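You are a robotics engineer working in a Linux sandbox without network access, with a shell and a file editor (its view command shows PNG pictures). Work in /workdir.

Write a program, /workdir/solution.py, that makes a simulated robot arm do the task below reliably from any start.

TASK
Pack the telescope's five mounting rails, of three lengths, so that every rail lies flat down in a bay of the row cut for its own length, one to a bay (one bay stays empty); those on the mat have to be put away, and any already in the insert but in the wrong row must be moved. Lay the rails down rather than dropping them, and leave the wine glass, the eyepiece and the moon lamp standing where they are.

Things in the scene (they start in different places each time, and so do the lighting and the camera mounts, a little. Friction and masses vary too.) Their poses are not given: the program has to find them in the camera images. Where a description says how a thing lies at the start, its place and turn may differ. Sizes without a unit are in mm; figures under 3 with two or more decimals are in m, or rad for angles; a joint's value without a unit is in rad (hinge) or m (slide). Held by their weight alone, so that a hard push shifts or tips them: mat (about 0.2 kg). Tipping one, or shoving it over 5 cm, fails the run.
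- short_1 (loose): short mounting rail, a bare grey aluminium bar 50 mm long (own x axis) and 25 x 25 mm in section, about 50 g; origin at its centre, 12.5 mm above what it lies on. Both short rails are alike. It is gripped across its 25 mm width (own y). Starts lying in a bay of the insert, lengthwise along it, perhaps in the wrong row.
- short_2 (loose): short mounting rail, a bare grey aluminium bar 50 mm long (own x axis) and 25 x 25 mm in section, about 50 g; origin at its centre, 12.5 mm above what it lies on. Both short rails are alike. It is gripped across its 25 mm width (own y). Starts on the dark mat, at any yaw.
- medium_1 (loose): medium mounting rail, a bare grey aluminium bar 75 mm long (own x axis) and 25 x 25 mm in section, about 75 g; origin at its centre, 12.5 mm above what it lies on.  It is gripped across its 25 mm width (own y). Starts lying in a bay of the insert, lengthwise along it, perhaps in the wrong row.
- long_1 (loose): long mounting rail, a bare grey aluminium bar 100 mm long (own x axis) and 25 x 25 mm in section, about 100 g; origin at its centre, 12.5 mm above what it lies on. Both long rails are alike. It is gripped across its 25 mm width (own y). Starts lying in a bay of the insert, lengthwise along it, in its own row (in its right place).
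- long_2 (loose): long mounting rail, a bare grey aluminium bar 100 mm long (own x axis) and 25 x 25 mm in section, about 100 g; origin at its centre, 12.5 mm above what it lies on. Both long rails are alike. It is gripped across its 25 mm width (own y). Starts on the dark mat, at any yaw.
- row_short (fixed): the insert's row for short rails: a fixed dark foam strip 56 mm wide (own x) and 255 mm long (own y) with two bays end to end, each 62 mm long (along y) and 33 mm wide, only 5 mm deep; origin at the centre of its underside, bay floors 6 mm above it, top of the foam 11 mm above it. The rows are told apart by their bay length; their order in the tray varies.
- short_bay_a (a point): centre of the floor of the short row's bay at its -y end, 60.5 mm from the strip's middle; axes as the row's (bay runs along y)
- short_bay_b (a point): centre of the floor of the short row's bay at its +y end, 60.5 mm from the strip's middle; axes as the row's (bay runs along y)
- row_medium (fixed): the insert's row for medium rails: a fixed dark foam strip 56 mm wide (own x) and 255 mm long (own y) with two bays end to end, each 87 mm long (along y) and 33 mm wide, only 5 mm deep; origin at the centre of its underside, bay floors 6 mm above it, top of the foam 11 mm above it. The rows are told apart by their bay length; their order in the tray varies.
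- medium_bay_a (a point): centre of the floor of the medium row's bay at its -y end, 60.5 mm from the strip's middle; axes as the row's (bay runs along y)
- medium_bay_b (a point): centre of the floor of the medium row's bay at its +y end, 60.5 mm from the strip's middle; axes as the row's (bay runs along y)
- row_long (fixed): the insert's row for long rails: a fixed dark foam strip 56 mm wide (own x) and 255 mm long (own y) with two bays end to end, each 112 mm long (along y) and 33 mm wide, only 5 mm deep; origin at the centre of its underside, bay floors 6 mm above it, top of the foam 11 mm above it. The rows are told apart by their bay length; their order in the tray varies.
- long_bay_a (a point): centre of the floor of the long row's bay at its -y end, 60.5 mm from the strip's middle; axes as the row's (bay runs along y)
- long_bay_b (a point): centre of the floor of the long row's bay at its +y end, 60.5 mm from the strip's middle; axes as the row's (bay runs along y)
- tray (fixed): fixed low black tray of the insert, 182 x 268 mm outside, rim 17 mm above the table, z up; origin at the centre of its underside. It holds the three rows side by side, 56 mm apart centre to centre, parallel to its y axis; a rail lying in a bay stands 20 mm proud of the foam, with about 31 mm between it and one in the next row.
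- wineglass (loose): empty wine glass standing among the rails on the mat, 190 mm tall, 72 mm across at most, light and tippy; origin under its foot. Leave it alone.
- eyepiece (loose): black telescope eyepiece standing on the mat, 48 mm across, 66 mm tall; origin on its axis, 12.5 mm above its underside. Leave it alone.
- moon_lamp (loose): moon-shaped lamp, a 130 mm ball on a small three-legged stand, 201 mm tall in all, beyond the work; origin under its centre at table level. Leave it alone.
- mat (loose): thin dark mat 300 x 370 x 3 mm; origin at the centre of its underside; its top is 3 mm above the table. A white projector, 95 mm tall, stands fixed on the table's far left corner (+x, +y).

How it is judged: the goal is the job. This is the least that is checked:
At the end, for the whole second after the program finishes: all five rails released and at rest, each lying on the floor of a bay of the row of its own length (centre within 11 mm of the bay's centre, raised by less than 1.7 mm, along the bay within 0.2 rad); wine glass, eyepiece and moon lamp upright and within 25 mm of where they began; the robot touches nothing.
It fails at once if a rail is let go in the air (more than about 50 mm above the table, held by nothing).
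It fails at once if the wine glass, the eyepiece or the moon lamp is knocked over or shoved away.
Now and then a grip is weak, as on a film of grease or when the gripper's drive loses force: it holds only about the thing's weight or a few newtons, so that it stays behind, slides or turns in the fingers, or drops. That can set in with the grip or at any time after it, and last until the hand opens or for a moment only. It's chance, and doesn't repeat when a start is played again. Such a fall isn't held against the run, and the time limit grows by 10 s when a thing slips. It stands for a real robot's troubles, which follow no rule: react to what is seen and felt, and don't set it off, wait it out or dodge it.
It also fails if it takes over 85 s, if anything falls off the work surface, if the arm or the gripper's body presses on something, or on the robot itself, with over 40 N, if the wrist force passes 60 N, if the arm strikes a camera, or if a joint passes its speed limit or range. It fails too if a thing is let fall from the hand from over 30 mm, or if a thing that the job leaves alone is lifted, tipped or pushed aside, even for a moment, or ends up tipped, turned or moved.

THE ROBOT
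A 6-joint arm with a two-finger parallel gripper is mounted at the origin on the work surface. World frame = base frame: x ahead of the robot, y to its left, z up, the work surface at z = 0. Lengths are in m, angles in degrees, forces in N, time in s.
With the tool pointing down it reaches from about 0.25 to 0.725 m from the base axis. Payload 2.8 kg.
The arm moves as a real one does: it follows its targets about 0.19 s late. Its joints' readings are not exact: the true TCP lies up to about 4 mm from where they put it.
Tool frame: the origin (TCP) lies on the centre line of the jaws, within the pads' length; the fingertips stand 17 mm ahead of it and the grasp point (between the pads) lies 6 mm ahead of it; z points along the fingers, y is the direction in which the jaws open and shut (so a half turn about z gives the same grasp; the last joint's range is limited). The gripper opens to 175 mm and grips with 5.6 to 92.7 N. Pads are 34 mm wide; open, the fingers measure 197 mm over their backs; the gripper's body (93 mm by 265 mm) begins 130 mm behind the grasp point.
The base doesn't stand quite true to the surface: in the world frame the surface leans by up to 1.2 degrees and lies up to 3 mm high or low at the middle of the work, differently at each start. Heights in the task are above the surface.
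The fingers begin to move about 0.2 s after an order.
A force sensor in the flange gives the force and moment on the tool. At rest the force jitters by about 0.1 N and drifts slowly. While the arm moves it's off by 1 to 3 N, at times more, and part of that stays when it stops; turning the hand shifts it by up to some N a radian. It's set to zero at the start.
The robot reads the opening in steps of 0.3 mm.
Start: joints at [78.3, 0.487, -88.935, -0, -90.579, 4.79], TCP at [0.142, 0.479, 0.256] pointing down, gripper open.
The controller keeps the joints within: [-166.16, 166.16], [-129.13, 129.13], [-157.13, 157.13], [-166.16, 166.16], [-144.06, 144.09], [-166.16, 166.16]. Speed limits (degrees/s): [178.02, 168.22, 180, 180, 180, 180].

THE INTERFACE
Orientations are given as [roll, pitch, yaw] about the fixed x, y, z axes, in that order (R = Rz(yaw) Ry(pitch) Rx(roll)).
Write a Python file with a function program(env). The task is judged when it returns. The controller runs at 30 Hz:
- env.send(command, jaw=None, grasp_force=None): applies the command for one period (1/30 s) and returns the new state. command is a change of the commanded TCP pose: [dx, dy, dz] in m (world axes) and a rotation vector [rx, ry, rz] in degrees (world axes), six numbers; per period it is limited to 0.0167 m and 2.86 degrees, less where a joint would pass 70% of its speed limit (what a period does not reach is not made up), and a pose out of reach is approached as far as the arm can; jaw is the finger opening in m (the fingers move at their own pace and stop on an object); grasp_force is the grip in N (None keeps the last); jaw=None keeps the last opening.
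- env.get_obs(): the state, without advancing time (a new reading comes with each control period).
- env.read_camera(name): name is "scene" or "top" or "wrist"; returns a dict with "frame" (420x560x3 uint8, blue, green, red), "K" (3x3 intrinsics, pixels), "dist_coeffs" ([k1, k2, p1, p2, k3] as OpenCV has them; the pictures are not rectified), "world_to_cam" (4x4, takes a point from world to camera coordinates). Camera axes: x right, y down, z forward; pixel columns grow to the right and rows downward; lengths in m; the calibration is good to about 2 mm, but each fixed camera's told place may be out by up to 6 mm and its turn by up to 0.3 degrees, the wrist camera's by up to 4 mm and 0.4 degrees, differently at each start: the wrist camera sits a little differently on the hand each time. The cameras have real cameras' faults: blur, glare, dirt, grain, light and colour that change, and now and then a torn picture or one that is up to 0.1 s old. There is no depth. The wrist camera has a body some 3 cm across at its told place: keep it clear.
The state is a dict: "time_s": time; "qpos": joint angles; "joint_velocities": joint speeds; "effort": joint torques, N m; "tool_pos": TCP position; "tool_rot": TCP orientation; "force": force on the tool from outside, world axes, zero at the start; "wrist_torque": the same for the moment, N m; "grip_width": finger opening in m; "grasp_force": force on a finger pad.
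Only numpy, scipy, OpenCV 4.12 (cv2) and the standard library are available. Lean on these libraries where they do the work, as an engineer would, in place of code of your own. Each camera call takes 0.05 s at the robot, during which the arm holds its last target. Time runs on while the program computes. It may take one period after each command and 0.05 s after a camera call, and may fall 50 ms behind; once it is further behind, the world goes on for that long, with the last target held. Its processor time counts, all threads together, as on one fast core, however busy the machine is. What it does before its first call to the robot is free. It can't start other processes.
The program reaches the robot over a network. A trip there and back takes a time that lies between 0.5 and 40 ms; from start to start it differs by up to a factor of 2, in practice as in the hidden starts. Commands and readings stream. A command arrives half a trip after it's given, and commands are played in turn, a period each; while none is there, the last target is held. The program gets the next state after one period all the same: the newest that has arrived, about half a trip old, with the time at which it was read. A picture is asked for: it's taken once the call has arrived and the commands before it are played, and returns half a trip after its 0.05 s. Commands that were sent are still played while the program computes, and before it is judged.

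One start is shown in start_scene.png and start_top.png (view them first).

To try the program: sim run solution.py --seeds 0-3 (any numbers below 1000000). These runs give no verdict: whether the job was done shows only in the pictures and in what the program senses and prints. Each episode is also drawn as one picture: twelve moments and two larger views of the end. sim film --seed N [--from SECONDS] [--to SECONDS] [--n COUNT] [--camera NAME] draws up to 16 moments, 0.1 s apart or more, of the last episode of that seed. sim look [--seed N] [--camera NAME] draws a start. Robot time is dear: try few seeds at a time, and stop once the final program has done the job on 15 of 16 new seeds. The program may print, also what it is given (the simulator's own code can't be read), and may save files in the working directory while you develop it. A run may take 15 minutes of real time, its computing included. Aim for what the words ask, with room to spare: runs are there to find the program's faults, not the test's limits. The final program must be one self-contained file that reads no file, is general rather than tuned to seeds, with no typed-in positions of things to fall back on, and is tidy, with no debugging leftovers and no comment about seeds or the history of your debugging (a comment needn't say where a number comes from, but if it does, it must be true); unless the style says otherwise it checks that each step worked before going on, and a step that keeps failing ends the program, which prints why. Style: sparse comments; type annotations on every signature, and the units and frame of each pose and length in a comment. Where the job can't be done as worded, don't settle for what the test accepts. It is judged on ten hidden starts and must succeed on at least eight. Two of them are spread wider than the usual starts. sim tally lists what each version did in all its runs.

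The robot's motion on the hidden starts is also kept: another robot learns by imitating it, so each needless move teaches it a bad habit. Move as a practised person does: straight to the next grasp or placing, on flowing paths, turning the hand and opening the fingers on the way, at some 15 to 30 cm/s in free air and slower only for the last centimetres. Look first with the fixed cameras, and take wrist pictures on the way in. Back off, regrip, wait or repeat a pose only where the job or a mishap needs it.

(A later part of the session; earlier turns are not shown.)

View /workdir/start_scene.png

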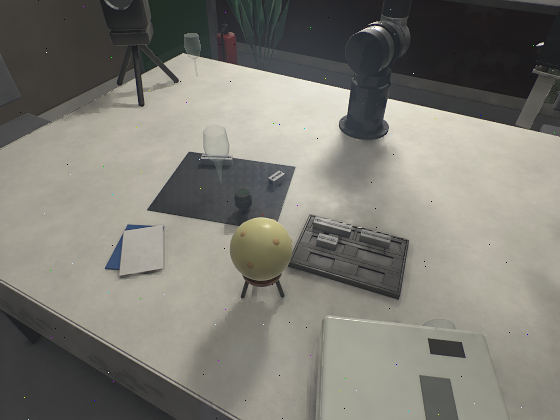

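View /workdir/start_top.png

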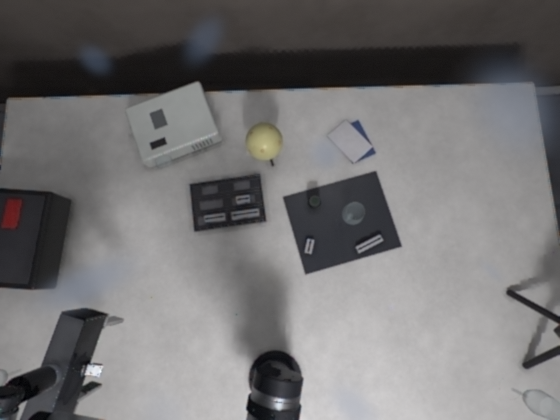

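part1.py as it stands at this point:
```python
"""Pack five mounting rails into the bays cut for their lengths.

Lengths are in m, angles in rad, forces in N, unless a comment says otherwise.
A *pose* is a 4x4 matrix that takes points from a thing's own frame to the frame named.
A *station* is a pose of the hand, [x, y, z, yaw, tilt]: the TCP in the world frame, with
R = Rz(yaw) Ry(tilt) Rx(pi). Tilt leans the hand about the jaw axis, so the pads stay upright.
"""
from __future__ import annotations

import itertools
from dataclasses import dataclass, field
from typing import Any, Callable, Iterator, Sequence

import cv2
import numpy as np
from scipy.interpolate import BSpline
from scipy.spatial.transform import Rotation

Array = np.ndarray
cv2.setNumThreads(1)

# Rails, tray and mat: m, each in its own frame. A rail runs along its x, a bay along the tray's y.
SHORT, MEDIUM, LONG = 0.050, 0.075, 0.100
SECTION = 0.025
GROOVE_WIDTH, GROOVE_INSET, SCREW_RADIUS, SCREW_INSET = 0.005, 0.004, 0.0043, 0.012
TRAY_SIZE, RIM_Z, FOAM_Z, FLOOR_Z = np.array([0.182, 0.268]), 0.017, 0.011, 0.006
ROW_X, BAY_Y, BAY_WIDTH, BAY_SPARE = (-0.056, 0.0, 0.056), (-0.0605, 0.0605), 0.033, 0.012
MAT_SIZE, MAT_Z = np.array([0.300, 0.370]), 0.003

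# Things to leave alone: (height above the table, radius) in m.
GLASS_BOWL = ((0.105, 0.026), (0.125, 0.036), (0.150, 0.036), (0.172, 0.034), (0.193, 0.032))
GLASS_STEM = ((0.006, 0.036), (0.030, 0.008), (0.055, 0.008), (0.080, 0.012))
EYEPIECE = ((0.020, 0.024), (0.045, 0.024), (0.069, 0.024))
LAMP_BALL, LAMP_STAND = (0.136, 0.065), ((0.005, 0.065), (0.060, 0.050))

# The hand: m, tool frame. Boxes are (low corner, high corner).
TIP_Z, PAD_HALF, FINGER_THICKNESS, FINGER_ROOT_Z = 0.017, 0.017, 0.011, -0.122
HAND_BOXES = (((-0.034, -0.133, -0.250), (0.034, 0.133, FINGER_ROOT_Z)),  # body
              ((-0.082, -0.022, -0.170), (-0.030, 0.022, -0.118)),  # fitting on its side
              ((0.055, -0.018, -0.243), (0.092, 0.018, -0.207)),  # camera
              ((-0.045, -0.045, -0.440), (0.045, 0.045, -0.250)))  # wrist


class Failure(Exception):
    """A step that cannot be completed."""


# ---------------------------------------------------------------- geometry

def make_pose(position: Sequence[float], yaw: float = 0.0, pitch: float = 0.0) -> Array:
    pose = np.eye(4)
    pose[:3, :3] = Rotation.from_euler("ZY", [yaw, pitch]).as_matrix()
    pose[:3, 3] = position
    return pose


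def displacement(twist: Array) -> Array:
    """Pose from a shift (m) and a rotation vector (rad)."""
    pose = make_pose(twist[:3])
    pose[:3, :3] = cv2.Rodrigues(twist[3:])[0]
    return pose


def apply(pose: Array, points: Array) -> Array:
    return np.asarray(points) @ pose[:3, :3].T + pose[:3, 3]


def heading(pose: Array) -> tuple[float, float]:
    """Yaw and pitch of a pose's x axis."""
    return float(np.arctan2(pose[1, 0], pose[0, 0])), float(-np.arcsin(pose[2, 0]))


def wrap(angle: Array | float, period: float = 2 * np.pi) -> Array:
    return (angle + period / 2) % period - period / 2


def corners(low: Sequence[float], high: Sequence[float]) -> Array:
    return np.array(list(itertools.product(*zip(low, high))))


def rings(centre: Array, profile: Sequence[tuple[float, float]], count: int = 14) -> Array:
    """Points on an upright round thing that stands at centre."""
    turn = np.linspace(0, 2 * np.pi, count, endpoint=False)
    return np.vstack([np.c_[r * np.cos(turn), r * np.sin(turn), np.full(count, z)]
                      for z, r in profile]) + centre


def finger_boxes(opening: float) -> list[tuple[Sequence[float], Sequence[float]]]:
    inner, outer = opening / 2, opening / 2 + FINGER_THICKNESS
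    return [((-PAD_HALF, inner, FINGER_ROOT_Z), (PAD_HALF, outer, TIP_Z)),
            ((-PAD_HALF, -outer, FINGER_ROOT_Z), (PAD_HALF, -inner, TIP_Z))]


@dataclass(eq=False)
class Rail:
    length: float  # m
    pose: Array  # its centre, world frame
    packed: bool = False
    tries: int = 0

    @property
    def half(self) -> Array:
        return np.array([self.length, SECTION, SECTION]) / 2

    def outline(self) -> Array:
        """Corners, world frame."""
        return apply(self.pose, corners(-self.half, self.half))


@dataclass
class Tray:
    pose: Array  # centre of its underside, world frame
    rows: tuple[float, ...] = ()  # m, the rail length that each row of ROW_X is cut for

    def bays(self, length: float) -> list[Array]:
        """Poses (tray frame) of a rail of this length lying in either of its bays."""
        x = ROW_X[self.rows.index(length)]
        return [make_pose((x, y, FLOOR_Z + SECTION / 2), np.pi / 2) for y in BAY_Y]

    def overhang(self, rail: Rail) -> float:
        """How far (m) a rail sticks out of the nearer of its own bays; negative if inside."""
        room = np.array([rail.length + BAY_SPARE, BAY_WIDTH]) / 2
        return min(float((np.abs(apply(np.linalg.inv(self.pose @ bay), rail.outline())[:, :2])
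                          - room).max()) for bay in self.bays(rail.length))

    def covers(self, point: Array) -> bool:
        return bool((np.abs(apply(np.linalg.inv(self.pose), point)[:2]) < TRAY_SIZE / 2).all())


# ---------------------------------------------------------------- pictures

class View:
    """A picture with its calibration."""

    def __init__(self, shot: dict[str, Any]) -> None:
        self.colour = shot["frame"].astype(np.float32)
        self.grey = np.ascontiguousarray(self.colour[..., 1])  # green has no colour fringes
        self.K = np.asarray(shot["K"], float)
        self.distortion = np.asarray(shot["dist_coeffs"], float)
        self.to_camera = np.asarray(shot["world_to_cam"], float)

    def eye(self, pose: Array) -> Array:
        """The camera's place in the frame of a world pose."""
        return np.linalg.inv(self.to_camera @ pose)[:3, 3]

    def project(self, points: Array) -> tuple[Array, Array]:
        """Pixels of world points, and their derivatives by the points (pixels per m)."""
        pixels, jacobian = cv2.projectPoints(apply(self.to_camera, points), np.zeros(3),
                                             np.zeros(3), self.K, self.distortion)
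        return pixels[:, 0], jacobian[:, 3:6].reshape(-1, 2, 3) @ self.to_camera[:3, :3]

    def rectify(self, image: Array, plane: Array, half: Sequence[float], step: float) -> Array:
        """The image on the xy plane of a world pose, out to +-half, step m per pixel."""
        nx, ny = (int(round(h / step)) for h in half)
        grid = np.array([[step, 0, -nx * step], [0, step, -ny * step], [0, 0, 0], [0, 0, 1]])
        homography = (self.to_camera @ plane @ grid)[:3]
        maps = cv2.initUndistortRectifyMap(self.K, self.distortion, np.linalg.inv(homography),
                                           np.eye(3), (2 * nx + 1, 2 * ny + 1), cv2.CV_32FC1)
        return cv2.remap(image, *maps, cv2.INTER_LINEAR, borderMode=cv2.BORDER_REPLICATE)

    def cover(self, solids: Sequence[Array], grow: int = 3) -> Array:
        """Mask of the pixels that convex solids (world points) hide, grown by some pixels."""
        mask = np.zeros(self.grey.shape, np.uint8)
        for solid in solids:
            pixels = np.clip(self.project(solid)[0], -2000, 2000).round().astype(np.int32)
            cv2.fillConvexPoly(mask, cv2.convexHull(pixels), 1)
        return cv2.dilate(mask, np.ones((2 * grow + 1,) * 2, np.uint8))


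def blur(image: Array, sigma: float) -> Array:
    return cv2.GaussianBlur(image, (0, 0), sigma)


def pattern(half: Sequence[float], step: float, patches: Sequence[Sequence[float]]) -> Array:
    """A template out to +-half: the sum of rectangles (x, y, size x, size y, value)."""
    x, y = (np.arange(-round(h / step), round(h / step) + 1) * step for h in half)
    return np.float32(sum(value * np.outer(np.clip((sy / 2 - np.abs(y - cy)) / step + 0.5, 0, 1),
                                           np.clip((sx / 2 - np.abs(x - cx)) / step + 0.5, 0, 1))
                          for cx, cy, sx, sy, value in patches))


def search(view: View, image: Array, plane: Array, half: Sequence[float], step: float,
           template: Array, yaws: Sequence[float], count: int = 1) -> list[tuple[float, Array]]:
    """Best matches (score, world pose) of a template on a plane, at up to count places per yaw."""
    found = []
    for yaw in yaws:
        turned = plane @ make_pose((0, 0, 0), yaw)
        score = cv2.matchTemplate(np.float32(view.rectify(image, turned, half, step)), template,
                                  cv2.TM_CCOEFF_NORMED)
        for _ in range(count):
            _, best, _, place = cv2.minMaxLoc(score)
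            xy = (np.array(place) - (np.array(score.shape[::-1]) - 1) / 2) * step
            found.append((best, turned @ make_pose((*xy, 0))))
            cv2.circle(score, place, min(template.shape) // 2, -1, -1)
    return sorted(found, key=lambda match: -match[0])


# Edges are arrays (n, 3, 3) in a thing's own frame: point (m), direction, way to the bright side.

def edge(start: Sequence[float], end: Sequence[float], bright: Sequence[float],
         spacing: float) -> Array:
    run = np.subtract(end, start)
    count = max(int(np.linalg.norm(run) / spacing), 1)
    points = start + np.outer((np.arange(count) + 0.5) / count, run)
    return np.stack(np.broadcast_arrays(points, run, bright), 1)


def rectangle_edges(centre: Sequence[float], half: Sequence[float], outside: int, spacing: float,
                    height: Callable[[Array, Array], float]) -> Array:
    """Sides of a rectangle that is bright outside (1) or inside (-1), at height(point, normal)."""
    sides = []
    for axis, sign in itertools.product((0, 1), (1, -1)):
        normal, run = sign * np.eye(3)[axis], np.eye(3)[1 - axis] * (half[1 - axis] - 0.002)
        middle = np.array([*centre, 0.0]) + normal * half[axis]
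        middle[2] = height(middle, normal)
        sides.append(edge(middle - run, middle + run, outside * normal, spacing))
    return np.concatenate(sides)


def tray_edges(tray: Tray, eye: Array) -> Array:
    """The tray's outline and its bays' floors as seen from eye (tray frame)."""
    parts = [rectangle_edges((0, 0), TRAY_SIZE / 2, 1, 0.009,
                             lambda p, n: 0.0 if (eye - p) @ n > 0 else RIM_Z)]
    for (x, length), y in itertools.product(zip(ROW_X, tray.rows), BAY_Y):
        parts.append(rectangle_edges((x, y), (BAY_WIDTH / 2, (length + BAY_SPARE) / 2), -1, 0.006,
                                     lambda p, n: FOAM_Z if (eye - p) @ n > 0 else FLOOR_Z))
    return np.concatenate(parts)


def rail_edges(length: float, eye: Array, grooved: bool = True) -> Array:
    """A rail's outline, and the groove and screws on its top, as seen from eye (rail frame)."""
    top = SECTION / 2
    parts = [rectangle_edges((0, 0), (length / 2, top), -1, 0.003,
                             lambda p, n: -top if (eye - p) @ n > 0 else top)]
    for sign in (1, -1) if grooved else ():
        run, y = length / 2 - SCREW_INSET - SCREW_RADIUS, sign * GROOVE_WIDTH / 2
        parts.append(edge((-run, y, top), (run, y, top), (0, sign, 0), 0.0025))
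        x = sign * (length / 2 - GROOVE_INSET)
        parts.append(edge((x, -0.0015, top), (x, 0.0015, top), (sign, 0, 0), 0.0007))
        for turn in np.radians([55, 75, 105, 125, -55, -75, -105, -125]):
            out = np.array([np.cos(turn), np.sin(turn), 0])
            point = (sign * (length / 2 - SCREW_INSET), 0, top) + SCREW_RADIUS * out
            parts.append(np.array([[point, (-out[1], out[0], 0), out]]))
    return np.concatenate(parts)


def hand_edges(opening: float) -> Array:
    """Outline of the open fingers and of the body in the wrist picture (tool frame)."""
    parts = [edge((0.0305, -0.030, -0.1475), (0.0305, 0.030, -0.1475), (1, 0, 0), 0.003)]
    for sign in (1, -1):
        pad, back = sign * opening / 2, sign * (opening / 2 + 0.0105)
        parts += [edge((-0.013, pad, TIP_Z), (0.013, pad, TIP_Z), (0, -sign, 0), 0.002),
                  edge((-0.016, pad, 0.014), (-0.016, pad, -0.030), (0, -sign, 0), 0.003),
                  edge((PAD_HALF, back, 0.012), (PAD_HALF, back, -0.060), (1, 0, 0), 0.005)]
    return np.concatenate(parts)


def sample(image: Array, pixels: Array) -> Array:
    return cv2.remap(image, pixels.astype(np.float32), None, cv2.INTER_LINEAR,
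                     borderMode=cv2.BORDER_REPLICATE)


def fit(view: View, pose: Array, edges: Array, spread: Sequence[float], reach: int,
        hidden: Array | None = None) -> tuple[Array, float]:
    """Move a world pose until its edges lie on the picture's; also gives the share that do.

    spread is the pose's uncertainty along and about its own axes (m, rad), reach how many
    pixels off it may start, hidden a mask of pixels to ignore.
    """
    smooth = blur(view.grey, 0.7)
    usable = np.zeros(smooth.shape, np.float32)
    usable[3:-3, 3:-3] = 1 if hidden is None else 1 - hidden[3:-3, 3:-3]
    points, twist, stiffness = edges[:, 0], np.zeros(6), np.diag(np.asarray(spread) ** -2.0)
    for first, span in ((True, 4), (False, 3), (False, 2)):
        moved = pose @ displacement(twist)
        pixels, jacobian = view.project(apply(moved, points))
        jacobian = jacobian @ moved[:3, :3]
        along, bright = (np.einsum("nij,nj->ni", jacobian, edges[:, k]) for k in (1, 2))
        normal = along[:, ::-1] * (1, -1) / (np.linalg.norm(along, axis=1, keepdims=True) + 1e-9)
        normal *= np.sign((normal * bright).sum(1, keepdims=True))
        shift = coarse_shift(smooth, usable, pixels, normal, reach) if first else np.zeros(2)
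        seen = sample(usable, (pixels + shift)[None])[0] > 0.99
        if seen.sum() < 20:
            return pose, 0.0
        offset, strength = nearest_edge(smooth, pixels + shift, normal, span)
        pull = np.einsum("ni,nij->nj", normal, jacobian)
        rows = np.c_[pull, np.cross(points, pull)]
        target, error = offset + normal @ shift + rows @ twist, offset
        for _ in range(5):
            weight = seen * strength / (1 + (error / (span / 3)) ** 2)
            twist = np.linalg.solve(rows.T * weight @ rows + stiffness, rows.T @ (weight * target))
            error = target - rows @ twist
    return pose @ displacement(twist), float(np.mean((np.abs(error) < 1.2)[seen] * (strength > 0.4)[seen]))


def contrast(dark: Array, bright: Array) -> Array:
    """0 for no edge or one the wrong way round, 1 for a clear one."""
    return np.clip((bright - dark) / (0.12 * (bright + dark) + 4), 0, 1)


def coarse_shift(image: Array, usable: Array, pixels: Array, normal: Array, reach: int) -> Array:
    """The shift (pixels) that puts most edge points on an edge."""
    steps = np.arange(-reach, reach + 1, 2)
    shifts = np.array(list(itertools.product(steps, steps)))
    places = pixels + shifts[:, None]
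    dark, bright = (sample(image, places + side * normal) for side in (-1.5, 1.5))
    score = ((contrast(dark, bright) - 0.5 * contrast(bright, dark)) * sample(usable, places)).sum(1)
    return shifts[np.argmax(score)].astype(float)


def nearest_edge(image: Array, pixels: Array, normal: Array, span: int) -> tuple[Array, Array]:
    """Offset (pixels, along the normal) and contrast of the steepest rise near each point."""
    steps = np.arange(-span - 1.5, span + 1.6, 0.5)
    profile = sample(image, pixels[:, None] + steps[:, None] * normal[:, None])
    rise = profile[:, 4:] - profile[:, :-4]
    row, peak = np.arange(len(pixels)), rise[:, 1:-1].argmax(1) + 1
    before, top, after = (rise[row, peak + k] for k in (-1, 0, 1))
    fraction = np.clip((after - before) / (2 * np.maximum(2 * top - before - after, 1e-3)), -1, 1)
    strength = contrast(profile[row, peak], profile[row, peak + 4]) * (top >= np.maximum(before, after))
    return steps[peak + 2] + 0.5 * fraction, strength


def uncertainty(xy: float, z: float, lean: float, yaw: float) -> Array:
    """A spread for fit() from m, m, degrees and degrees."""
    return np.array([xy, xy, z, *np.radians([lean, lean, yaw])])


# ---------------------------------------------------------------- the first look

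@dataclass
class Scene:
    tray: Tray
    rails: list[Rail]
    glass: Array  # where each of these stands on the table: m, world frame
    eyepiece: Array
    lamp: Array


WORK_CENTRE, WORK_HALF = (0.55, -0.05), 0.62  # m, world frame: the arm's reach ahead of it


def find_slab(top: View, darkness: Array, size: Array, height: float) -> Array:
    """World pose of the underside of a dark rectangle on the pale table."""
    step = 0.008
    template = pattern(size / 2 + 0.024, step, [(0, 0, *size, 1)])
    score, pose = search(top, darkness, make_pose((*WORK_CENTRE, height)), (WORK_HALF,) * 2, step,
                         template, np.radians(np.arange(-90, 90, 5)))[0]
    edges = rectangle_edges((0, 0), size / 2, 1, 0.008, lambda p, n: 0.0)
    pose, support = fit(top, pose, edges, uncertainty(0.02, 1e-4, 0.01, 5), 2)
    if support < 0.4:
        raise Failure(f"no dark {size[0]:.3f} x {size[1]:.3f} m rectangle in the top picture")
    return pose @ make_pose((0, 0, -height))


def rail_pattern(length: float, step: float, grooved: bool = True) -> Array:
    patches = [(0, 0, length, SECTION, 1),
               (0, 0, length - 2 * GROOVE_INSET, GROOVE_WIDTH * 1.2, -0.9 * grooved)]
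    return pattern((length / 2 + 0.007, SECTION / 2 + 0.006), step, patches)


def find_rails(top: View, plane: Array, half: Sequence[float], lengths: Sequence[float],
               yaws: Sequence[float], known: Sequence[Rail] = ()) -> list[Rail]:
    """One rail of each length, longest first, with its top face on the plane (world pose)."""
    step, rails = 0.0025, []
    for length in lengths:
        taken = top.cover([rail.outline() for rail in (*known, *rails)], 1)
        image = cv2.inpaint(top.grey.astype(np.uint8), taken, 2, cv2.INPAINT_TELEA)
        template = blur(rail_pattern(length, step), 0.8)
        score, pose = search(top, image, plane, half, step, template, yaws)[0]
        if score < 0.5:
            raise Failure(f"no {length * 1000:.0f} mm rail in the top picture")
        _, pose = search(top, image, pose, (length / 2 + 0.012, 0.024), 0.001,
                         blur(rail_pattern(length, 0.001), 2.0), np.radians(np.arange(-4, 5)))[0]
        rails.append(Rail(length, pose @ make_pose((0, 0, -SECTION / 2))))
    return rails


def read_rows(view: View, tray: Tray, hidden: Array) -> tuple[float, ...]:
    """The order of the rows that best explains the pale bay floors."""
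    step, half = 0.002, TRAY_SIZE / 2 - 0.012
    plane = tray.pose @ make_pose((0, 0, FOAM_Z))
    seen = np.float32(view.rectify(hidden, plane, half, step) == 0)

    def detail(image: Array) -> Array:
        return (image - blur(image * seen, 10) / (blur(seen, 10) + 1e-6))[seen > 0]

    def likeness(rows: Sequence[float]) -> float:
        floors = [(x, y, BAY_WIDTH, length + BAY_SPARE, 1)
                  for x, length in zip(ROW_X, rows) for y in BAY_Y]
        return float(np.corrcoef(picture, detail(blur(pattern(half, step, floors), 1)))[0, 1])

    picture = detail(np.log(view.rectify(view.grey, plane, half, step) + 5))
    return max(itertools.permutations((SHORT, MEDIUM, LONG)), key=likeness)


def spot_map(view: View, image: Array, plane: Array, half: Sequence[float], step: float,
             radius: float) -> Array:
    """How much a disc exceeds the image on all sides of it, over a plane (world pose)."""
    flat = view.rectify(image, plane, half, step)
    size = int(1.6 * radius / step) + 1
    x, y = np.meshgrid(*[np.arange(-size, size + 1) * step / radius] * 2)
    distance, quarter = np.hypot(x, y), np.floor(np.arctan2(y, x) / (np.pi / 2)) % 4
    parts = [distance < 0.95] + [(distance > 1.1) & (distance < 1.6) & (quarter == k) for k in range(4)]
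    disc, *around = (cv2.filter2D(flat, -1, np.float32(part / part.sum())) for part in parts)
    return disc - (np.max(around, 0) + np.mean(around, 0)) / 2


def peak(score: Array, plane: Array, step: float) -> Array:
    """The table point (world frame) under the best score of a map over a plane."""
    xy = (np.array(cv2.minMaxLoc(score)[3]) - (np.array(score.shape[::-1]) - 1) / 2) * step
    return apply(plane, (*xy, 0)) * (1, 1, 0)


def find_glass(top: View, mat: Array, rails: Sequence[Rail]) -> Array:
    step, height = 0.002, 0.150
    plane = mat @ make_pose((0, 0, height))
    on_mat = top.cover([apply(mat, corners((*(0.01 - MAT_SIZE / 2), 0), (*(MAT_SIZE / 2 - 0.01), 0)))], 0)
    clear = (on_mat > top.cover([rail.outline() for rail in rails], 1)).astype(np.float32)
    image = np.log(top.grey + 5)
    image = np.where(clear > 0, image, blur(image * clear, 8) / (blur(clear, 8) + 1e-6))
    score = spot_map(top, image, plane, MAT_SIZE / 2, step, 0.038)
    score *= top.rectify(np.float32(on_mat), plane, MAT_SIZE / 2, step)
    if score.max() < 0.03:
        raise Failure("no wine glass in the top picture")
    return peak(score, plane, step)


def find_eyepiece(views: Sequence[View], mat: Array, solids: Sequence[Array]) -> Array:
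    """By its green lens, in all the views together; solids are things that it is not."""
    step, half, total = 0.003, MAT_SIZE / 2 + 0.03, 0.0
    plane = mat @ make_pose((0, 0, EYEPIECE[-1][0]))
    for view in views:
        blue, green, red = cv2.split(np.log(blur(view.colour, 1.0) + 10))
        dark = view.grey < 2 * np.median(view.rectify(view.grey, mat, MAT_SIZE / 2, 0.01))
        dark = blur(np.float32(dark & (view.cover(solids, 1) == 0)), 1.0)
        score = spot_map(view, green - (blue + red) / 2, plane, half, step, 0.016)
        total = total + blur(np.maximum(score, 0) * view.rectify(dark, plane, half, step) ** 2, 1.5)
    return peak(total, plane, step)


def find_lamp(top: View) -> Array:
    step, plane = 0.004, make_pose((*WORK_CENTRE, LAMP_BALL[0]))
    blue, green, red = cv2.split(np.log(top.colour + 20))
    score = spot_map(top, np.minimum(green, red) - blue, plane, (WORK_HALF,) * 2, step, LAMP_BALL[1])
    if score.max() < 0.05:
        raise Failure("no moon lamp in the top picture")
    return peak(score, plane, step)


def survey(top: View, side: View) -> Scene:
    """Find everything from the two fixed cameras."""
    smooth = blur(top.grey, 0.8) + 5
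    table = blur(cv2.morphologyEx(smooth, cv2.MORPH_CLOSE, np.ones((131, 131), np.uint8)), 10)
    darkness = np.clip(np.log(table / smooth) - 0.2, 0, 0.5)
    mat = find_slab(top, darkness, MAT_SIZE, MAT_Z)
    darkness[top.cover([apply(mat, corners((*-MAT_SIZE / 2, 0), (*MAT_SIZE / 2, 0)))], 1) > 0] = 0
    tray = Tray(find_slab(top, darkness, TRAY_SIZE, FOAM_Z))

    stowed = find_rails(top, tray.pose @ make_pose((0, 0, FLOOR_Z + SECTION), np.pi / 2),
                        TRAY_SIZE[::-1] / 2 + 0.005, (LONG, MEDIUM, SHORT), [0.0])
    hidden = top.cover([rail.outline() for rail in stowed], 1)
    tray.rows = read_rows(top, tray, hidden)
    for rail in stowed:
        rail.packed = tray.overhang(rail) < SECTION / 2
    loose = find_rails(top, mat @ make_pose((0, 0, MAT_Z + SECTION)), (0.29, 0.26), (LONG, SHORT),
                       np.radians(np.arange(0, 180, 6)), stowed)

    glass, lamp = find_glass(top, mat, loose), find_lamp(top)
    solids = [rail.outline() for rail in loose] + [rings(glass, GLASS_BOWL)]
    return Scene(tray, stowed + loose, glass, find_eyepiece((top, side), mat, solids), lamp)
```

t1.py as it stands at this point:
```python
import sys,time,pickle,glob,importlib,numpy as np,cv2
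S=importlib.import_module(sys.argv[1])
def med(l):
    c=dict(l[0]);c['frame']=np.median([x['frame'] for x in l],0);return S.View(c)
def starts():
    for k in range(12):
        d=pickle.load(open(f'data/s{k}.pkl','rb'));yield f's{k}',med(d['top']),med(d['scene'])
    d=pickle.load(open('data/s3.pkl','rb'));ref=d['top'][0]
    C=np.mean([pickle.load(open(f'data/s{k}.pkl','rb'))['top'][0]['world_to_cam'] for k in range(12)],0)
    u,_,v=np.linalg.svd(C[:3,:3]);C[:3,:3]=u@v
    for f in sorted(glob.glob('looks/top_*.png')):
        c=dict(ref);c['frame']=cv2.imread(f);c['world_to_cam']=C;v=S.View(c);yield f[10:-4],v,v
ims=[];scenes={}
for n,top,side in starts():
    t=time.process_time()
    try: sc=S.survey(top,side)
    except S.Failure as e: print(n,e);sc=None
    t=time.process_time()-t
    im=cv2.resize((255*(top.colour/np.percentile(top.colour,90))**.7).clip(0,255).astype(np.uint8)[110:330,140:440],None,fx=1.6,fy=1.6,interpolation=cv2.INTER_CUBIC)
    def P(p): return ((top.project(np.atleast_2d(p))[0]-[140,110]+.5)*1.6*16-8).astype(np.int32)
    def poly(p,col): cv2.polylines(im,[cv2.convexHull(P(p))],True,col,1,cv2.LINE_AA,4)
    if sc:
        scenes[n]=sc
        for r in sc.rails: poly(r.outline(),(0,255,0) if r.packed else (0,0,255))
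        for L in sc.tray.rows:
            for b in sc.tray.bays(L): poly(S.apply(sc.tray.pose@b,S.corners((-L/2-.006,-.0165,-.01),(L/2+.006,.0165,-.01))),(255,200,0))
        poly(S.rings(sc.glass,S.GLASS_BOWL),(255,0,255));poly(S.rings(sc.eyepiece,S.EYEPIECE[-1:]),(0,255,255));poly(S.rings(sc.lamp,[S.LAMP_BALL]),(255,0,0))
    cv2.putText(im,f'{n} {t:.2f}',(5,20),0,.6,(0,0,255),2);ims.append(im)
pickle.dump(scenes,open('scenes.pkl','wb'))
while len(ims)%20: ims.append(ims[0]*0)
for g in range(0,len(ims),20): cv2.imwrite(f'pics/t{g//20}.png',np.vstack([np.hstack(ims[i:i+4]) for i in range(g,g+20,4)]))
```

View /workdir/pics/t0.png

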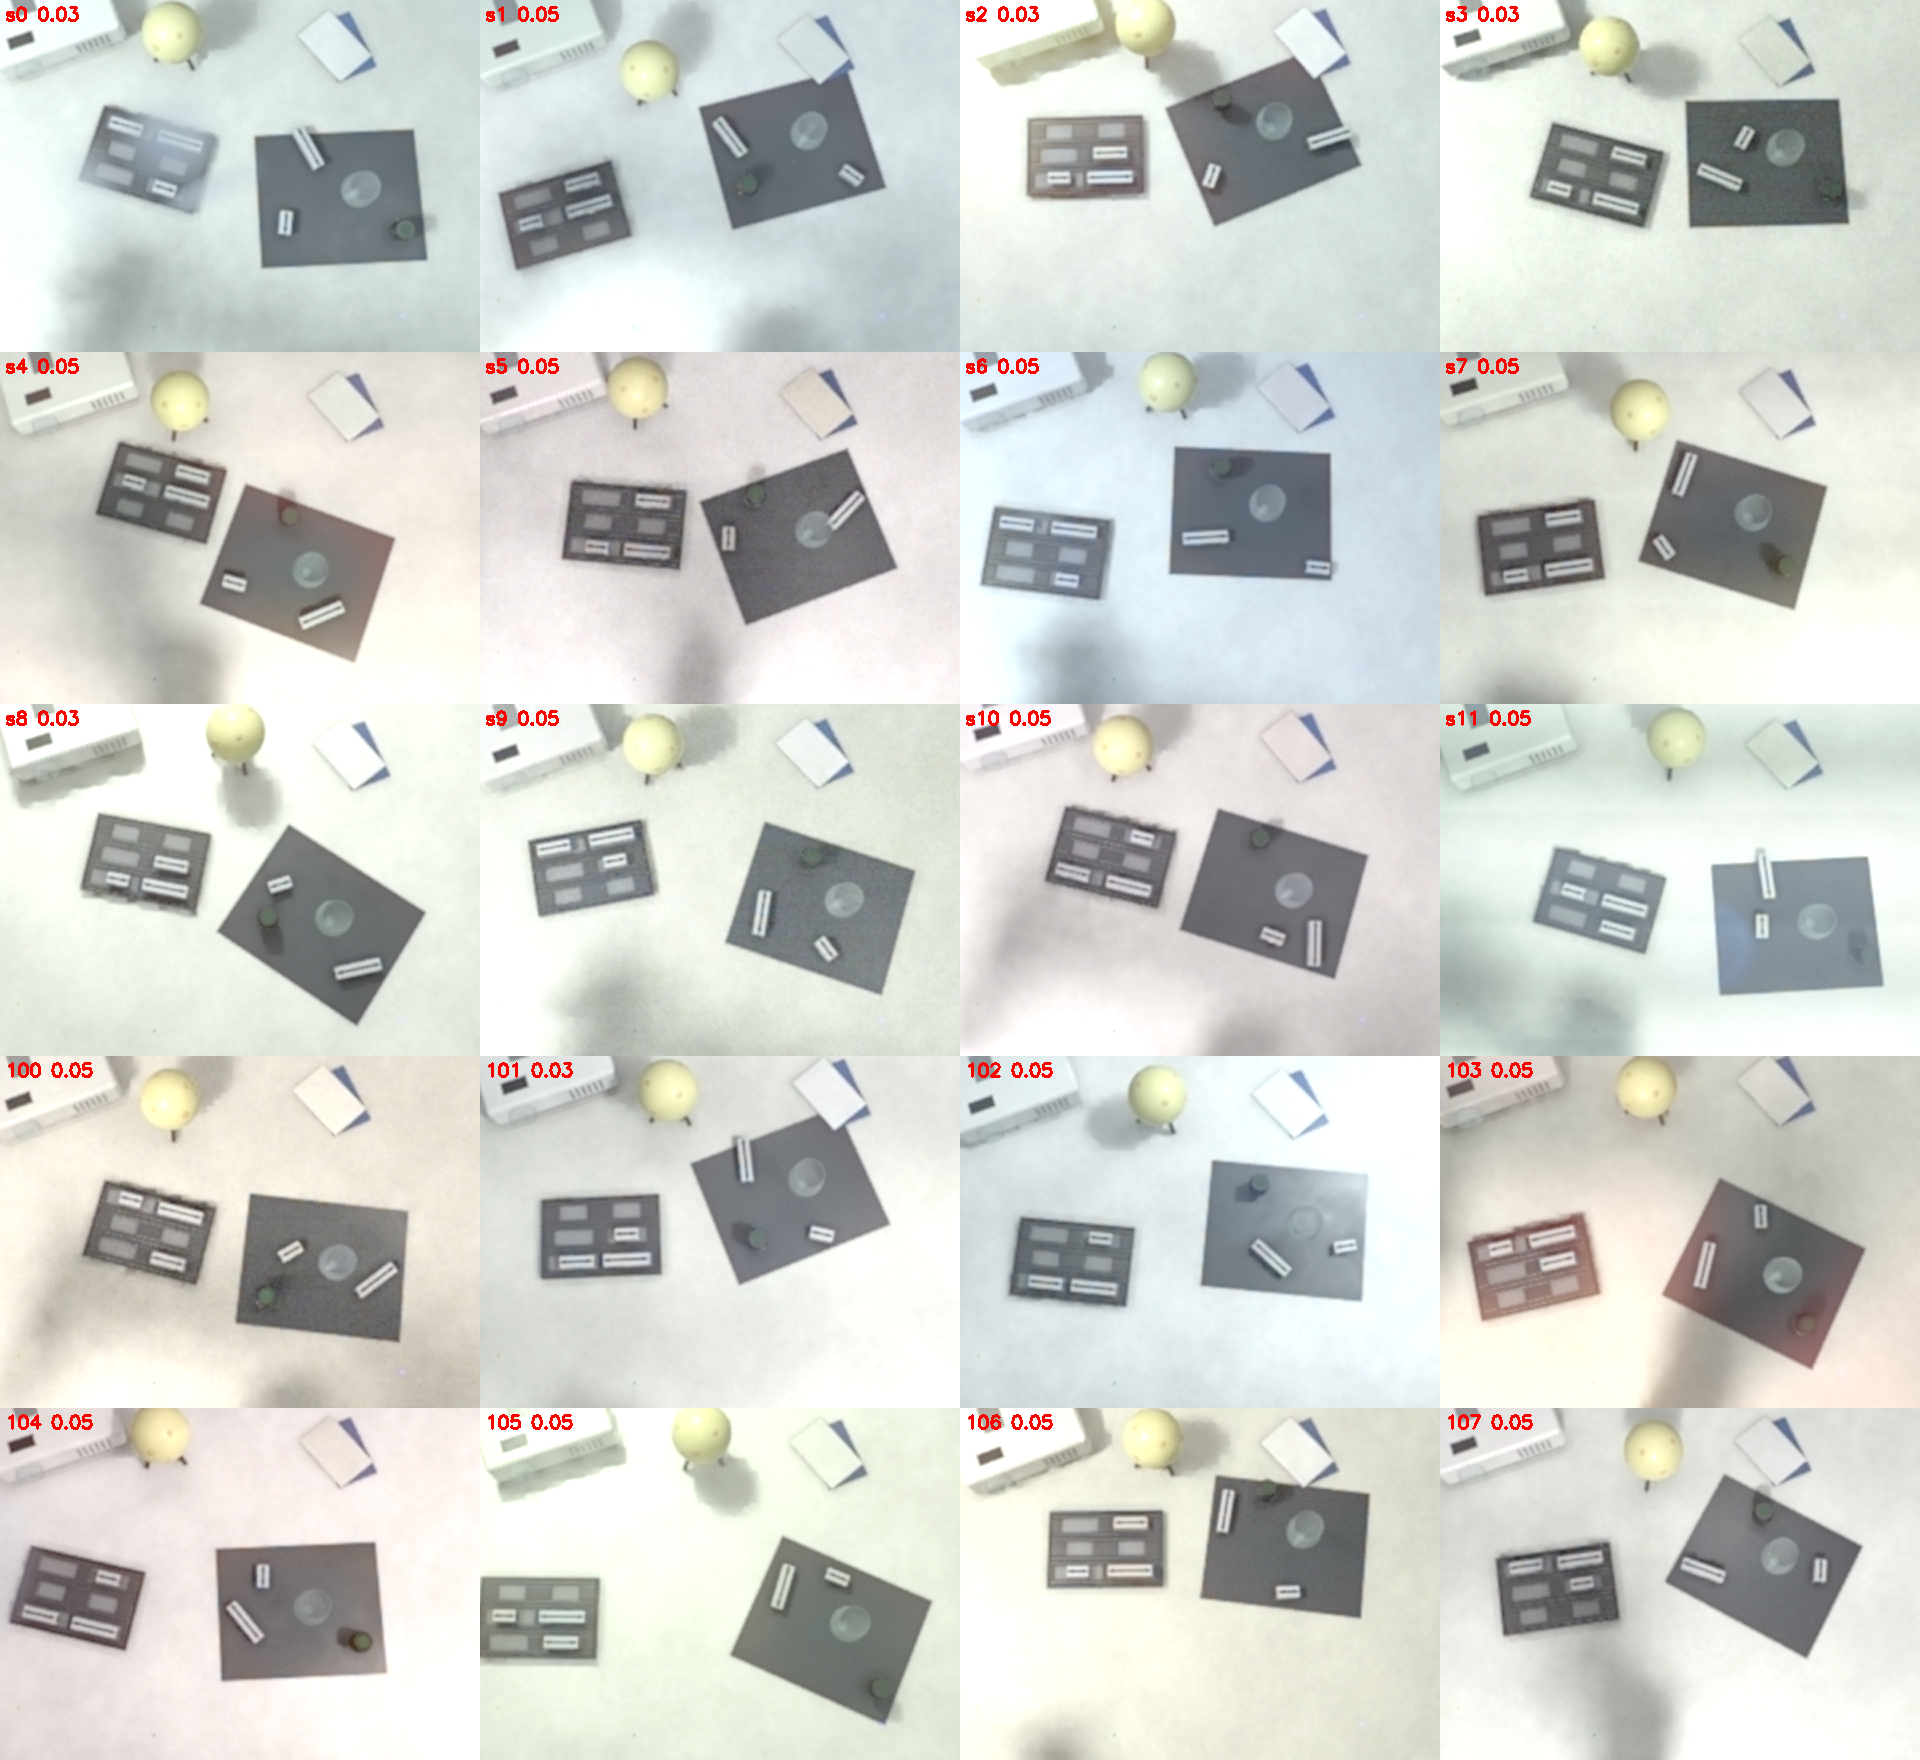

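```bash
cd /workdir; python3 - <<'E'
s=open('/workdir/part1.py').read()
s=s.replace('''           template: Array, yaws: Sequence[float], count: int = 1) -> list[tuple[float, Array]]:''','''           template: Array, yaws: Sequence[float], count: int = 1,
           method: int = cv2.TM_CCOEFF_NORMED) -> list[tuple[float, Array]]:''')
s=s.replace('''template,
                                  cv2.TM_CCOEFF_NORMED)''','''template, method)''')
s=s.replace('''    score, pose = search(top, darkness, make_pose((*WORK_CENTRE, height)), (WORK_HALF,) * 2, step,
                         template, np.radians(np.arange(-90, 90, 5)))[0]''','''    _, pose = search(top, darkness, make_pose((*WORK_CENTRE, height)), (WORK_HALF,) * 2, step,
                     template, np.radians(np.arange(-90, 90, 5)), method=cv2.TM_CCOEFF)[0]''')
a=s.index('def find_glass');b=s.index('def find_eyepiece')
s=s[:a]+'''def outline_map(view: View, plane: Array, half: Sequence[float], step: float, solid: Array) -> Array:
    """How well the picture's edges, however faint, follow a solid's outline (plane frame)."""
    flat = view.rectify(blur(np.log(view.colour.mean(2) + 5), 0.7), plane, half, step)
    gx, gy = (cv2.Sobel(flat, -1, dx, 1 - dx) for dx in (1, 0))
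    power = gx ** 2 + gy ** 2
    slant = (gx + 1j * gy) ** 2 / (power + 4 * np.median(power) + 1e-9)
    eye = view.eye(plane)
    cast = (eye + (solid - eye) * (eye[2] / (eye[2] - solid[:, 2:])))[:, :2] / step
    size = int(np.abs(cast).max()) + 5
    shape = np.zeros((2 * size + 1,) * 2, np.float32)
    cv2.fillConvexPoly(shape, cv2.convexHull(np.int32((cast + size) * 16)), 1, shift=4)
    rim = np.dot(np.dstack([cv2.Sobel(blur(shape, 1), -1, dx, 1 - dx) for dx in (1, 0)]), (1, 1j))
    kernel = rim ** 2 / np.sum(np.abs(rim) ** 2)
    return sum(cv2.filter2D(np.float32(part(slant)), -1, np.float32(part(kernel)))
               for part in (np.real, np.imag))


def find_glass(top: View, side: View, mat: Array) -> Array:
    step, height, half = 0.002, 0.150, MAT_SIZE / 2 + 0.04
    plane, bowl = mat @ make_pose((0, 0, height)), rings(np.array([0, 0, -height]), GLASS_BOWL, 28)
    above, beside = (outline_map(view, plane, half, step, bowl) for view in (top, side))
    score = above + 0.5 * cv2.dilate(beside, np.ones((11, 11)))  # the cameras disagree by 1 cm
    global DBG; DBG=(score,above,beside)
    if score.max() < 0.25:
        raise Failure("no wine glass in the pictures")
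    return peak(score, plane, step)


'''+s[b:]
s=s.replace("find_glass(top, mat, loose)","find_glass(top, side, mat)")
open('/workdir/part1.py','w').write(s)
t=open('t1.py').read()
t=t.replace("        scenes[n]=sc\n","""        scenes[n]=sc
        if hasattr(S,'DBG'):
            o=[]
            for m in S.DBG:
                m=m.copy();_,a,_,l=cv2.minMaxLoc(m);cv2.circle(m,l,22,0,-1);o+=[round(a,2),round(float(m.max()),2)]
            print(n,o)
""")
open('t1.py','w').write(t)
E
export OMP_NUM_THREADS=1 OPENBLAS_NUM_THREADS=1; python3 t1.py part1
```

View /workdir/pics/t0.png

```text
s0 [1.14, 0.61, 0.96, 0.57, 0.47, 0.32]
s1 [1.17, 0.49, 0.96, 0.48, 0.42, 0.36]
s2 [1.18, 0.49, 0.91, 0.41, 0.56, 0.37]
s3 [1.15, 0.46, 0.91, 0.37, 0.48, 0.42]
s4 [1.22, 0.56, 0.91, 0.45, 0.62, 0.35]
s5 [1.0, 0.45, 0.67, 0.39, 0.66, 0.38]
s6 [1.18, 0.52, 0.95, 0.45, 0.46, 0.28]
s7 [1.25, 0.57, 0.91, 0.54, 0.68, 0.52]
s8 [1.15, 0.47, 0.91, 0.41, 0.49, 0.43]
s9 [1.2, 0.49, 0.91, 0.38, 0.59, 0.46]
s10 [1.21, 0.68, 0.97, 0.63, 0.5, 0.35]
s11 [1.24, 0.5, 0.89, 0.49, 0.7, 0.53]
100 [1.35, 0.67, 0.9, 0.45, 0.9, 0.45]
101 [1.39, 0.64, 0.93, 0.43, 0.93, 0.43]
102 [0.79, 0.59, 0.53, 0.39, 0.53, 0.39]
103 [1.44, 0.67, 0.96, 0.45, 0.96, 0.45]
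104 [1.28, 0.7, 0.85, 0.47, 0.85, 0.47]
105 [1.43, 0.85, 0.95, 0.57, 0.95, 0.57]
106 [1.4, 0.63, 0.93, 0.42, 0.93, 0.42]
107 [1.41, 0.65, 0.94, 0.43, 0.94, 0.43]
108 [1.38, 0.58, 0.92, 0.38, 0.92, 0.38]
109 [1.04, 0.59, 0.69, 0.39, 0.69, 0.39]
110 [0.62, 0.61, 0.41, 0.41, 0.41, 0.41]
111 [1.35, 0.68, 0.9, 0.45, 0.9, 0.45]
112 [1.32, 0.56, 0.88, 0.37, 0.88, 0.37]
113 [1.4, 0.72, 0.94, 0.48, 0.94, 0.48]
114 [1.4, 0.6, 0.94, 0.4, 0.94, 0.4]
115 [0.63, 0.6, 0.42, 0.4, 0.42, 0.4]
116 [1.36, 0.58, 0.9, 0.39, 0.9, 0.39]
117 [1.2, 0.56, 0.8, 0.38, 0.8, 0.38]
118 [1.42, 0.6, 0.95, 0.4, 0.95, 0.4]
119 [1.4, 0.75, 0.93, 0.5, 0.93, 0.5]
120 [1.06, 0.52, 0.71, 0.35, 0.71, 0.35]
121 [1.32, 0.59, 0.88, 0.39, 0.88, 0.39]
122 [1.33, 0.62, 0.89, 0.41, 0.89, 0.41]
123 [0.94, 0.51, 0.63, 0.34, 0.63, 0.34]
124 [1.26, 0.67, 0.84, 0.44, 0.84, 0.44]
125 [1.36, 0.58, 0.91, 0.38, 0.91, 0.38]
126 [1.38, 0.78, 0.92, 0.52, 0.92, 0.52]
127 [1.23, 0.66, 0.82, 0.44, 0.82, 0.44]
128 [1.4, 0.74, 0.93, 0.49, 0.93, 0.49]
129 [1.31, 0.51, 0.87, 0.34, 0.87, 0.34]
130 [1.41, 0.59, 0.94, 0.4, 0.94, 0.4]
131 [1.28, 0.7, 0.85, 0.47, 0.85, 0.47]
132 [1.39, 0.63, 0.93, 0.42, 0.93, 0.42]
133 [1.43, 0.74, 0.95, 0.49, 0.95, 0.49]
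134 [0.64, 0.54, 0.43, 0.36, 0.43, 0.36]
135 [1.45, 0.79, 0.96, 0.52, 0.96, 0.52]
136 [1.44, 0.61, 0.96, 0.41, 0.96, 0.41]
137 [1.33, 0.6, 0.89, 0.4, 0.89, 0.4]
138 [1.31, 0.68, 0.88, 0.45, 0.88, 0.45]
139 [1.37, 0.68, 0.91, 0.45, 0.91, 0.45]
140 [1.41, 0.69, 0.94, 0.46, 0.94, 0.46]
141 [1.45, 0.78, 0.96, 0.52, 0.96, 0.52]
142 [1.44, 0.69, 0.96, 0.46, 0.96, 0.46]
143 [0.59, 0.59, 0.4, 0.39, 0.4, 0.39]
144 [1.37, 0.63, 0.92, 0.42, 0.92, 0.42]
145 [1.43, 0.74, 0.95, 0.49, 0.95, 0.49]
146 [1.34, 0.73, 0.89, 0.49, 0.89, 0.49]
147 [0.67, 0.58, 0.45, 0.39, 0.45, 0.39]
148 [0.68, 0.56, 0.45, 0.38, 0.45, 0.38]
149 [0.64, 0.59, 0.43, 0.39, 0.43, 0.39]
150 [1.34, 0.62, 0.89, 0.41, 0.89, 0.41]
151 [1.34, 0.55, 0.89, 0.36, 0.89, 0.36]
152 [0.74, 0.64, 0.49, 0.43, 0.49, 0.43]
153 [1.34, 0.89, 0.89, 0.59, 0.89, 0.59]
154 [1.38, 0.71, 0.92, 0.47, 0.92, 0.47]
155 [1.2, 0.64, 0.8, 0.42, 0.8, 0.42]
156 [0.59, 0.48, 0.39, 0.32, 0.39, 0.32]
157 [1.44, 0.76, 0.96, 0.5, 0.96, 0.5]
158 [1.43, 0.65, 0.95, 0.43, 0.95, 0.43]
159 [1.28, 0.75, 0.85, 0.5, 0.85, 0.5]
```

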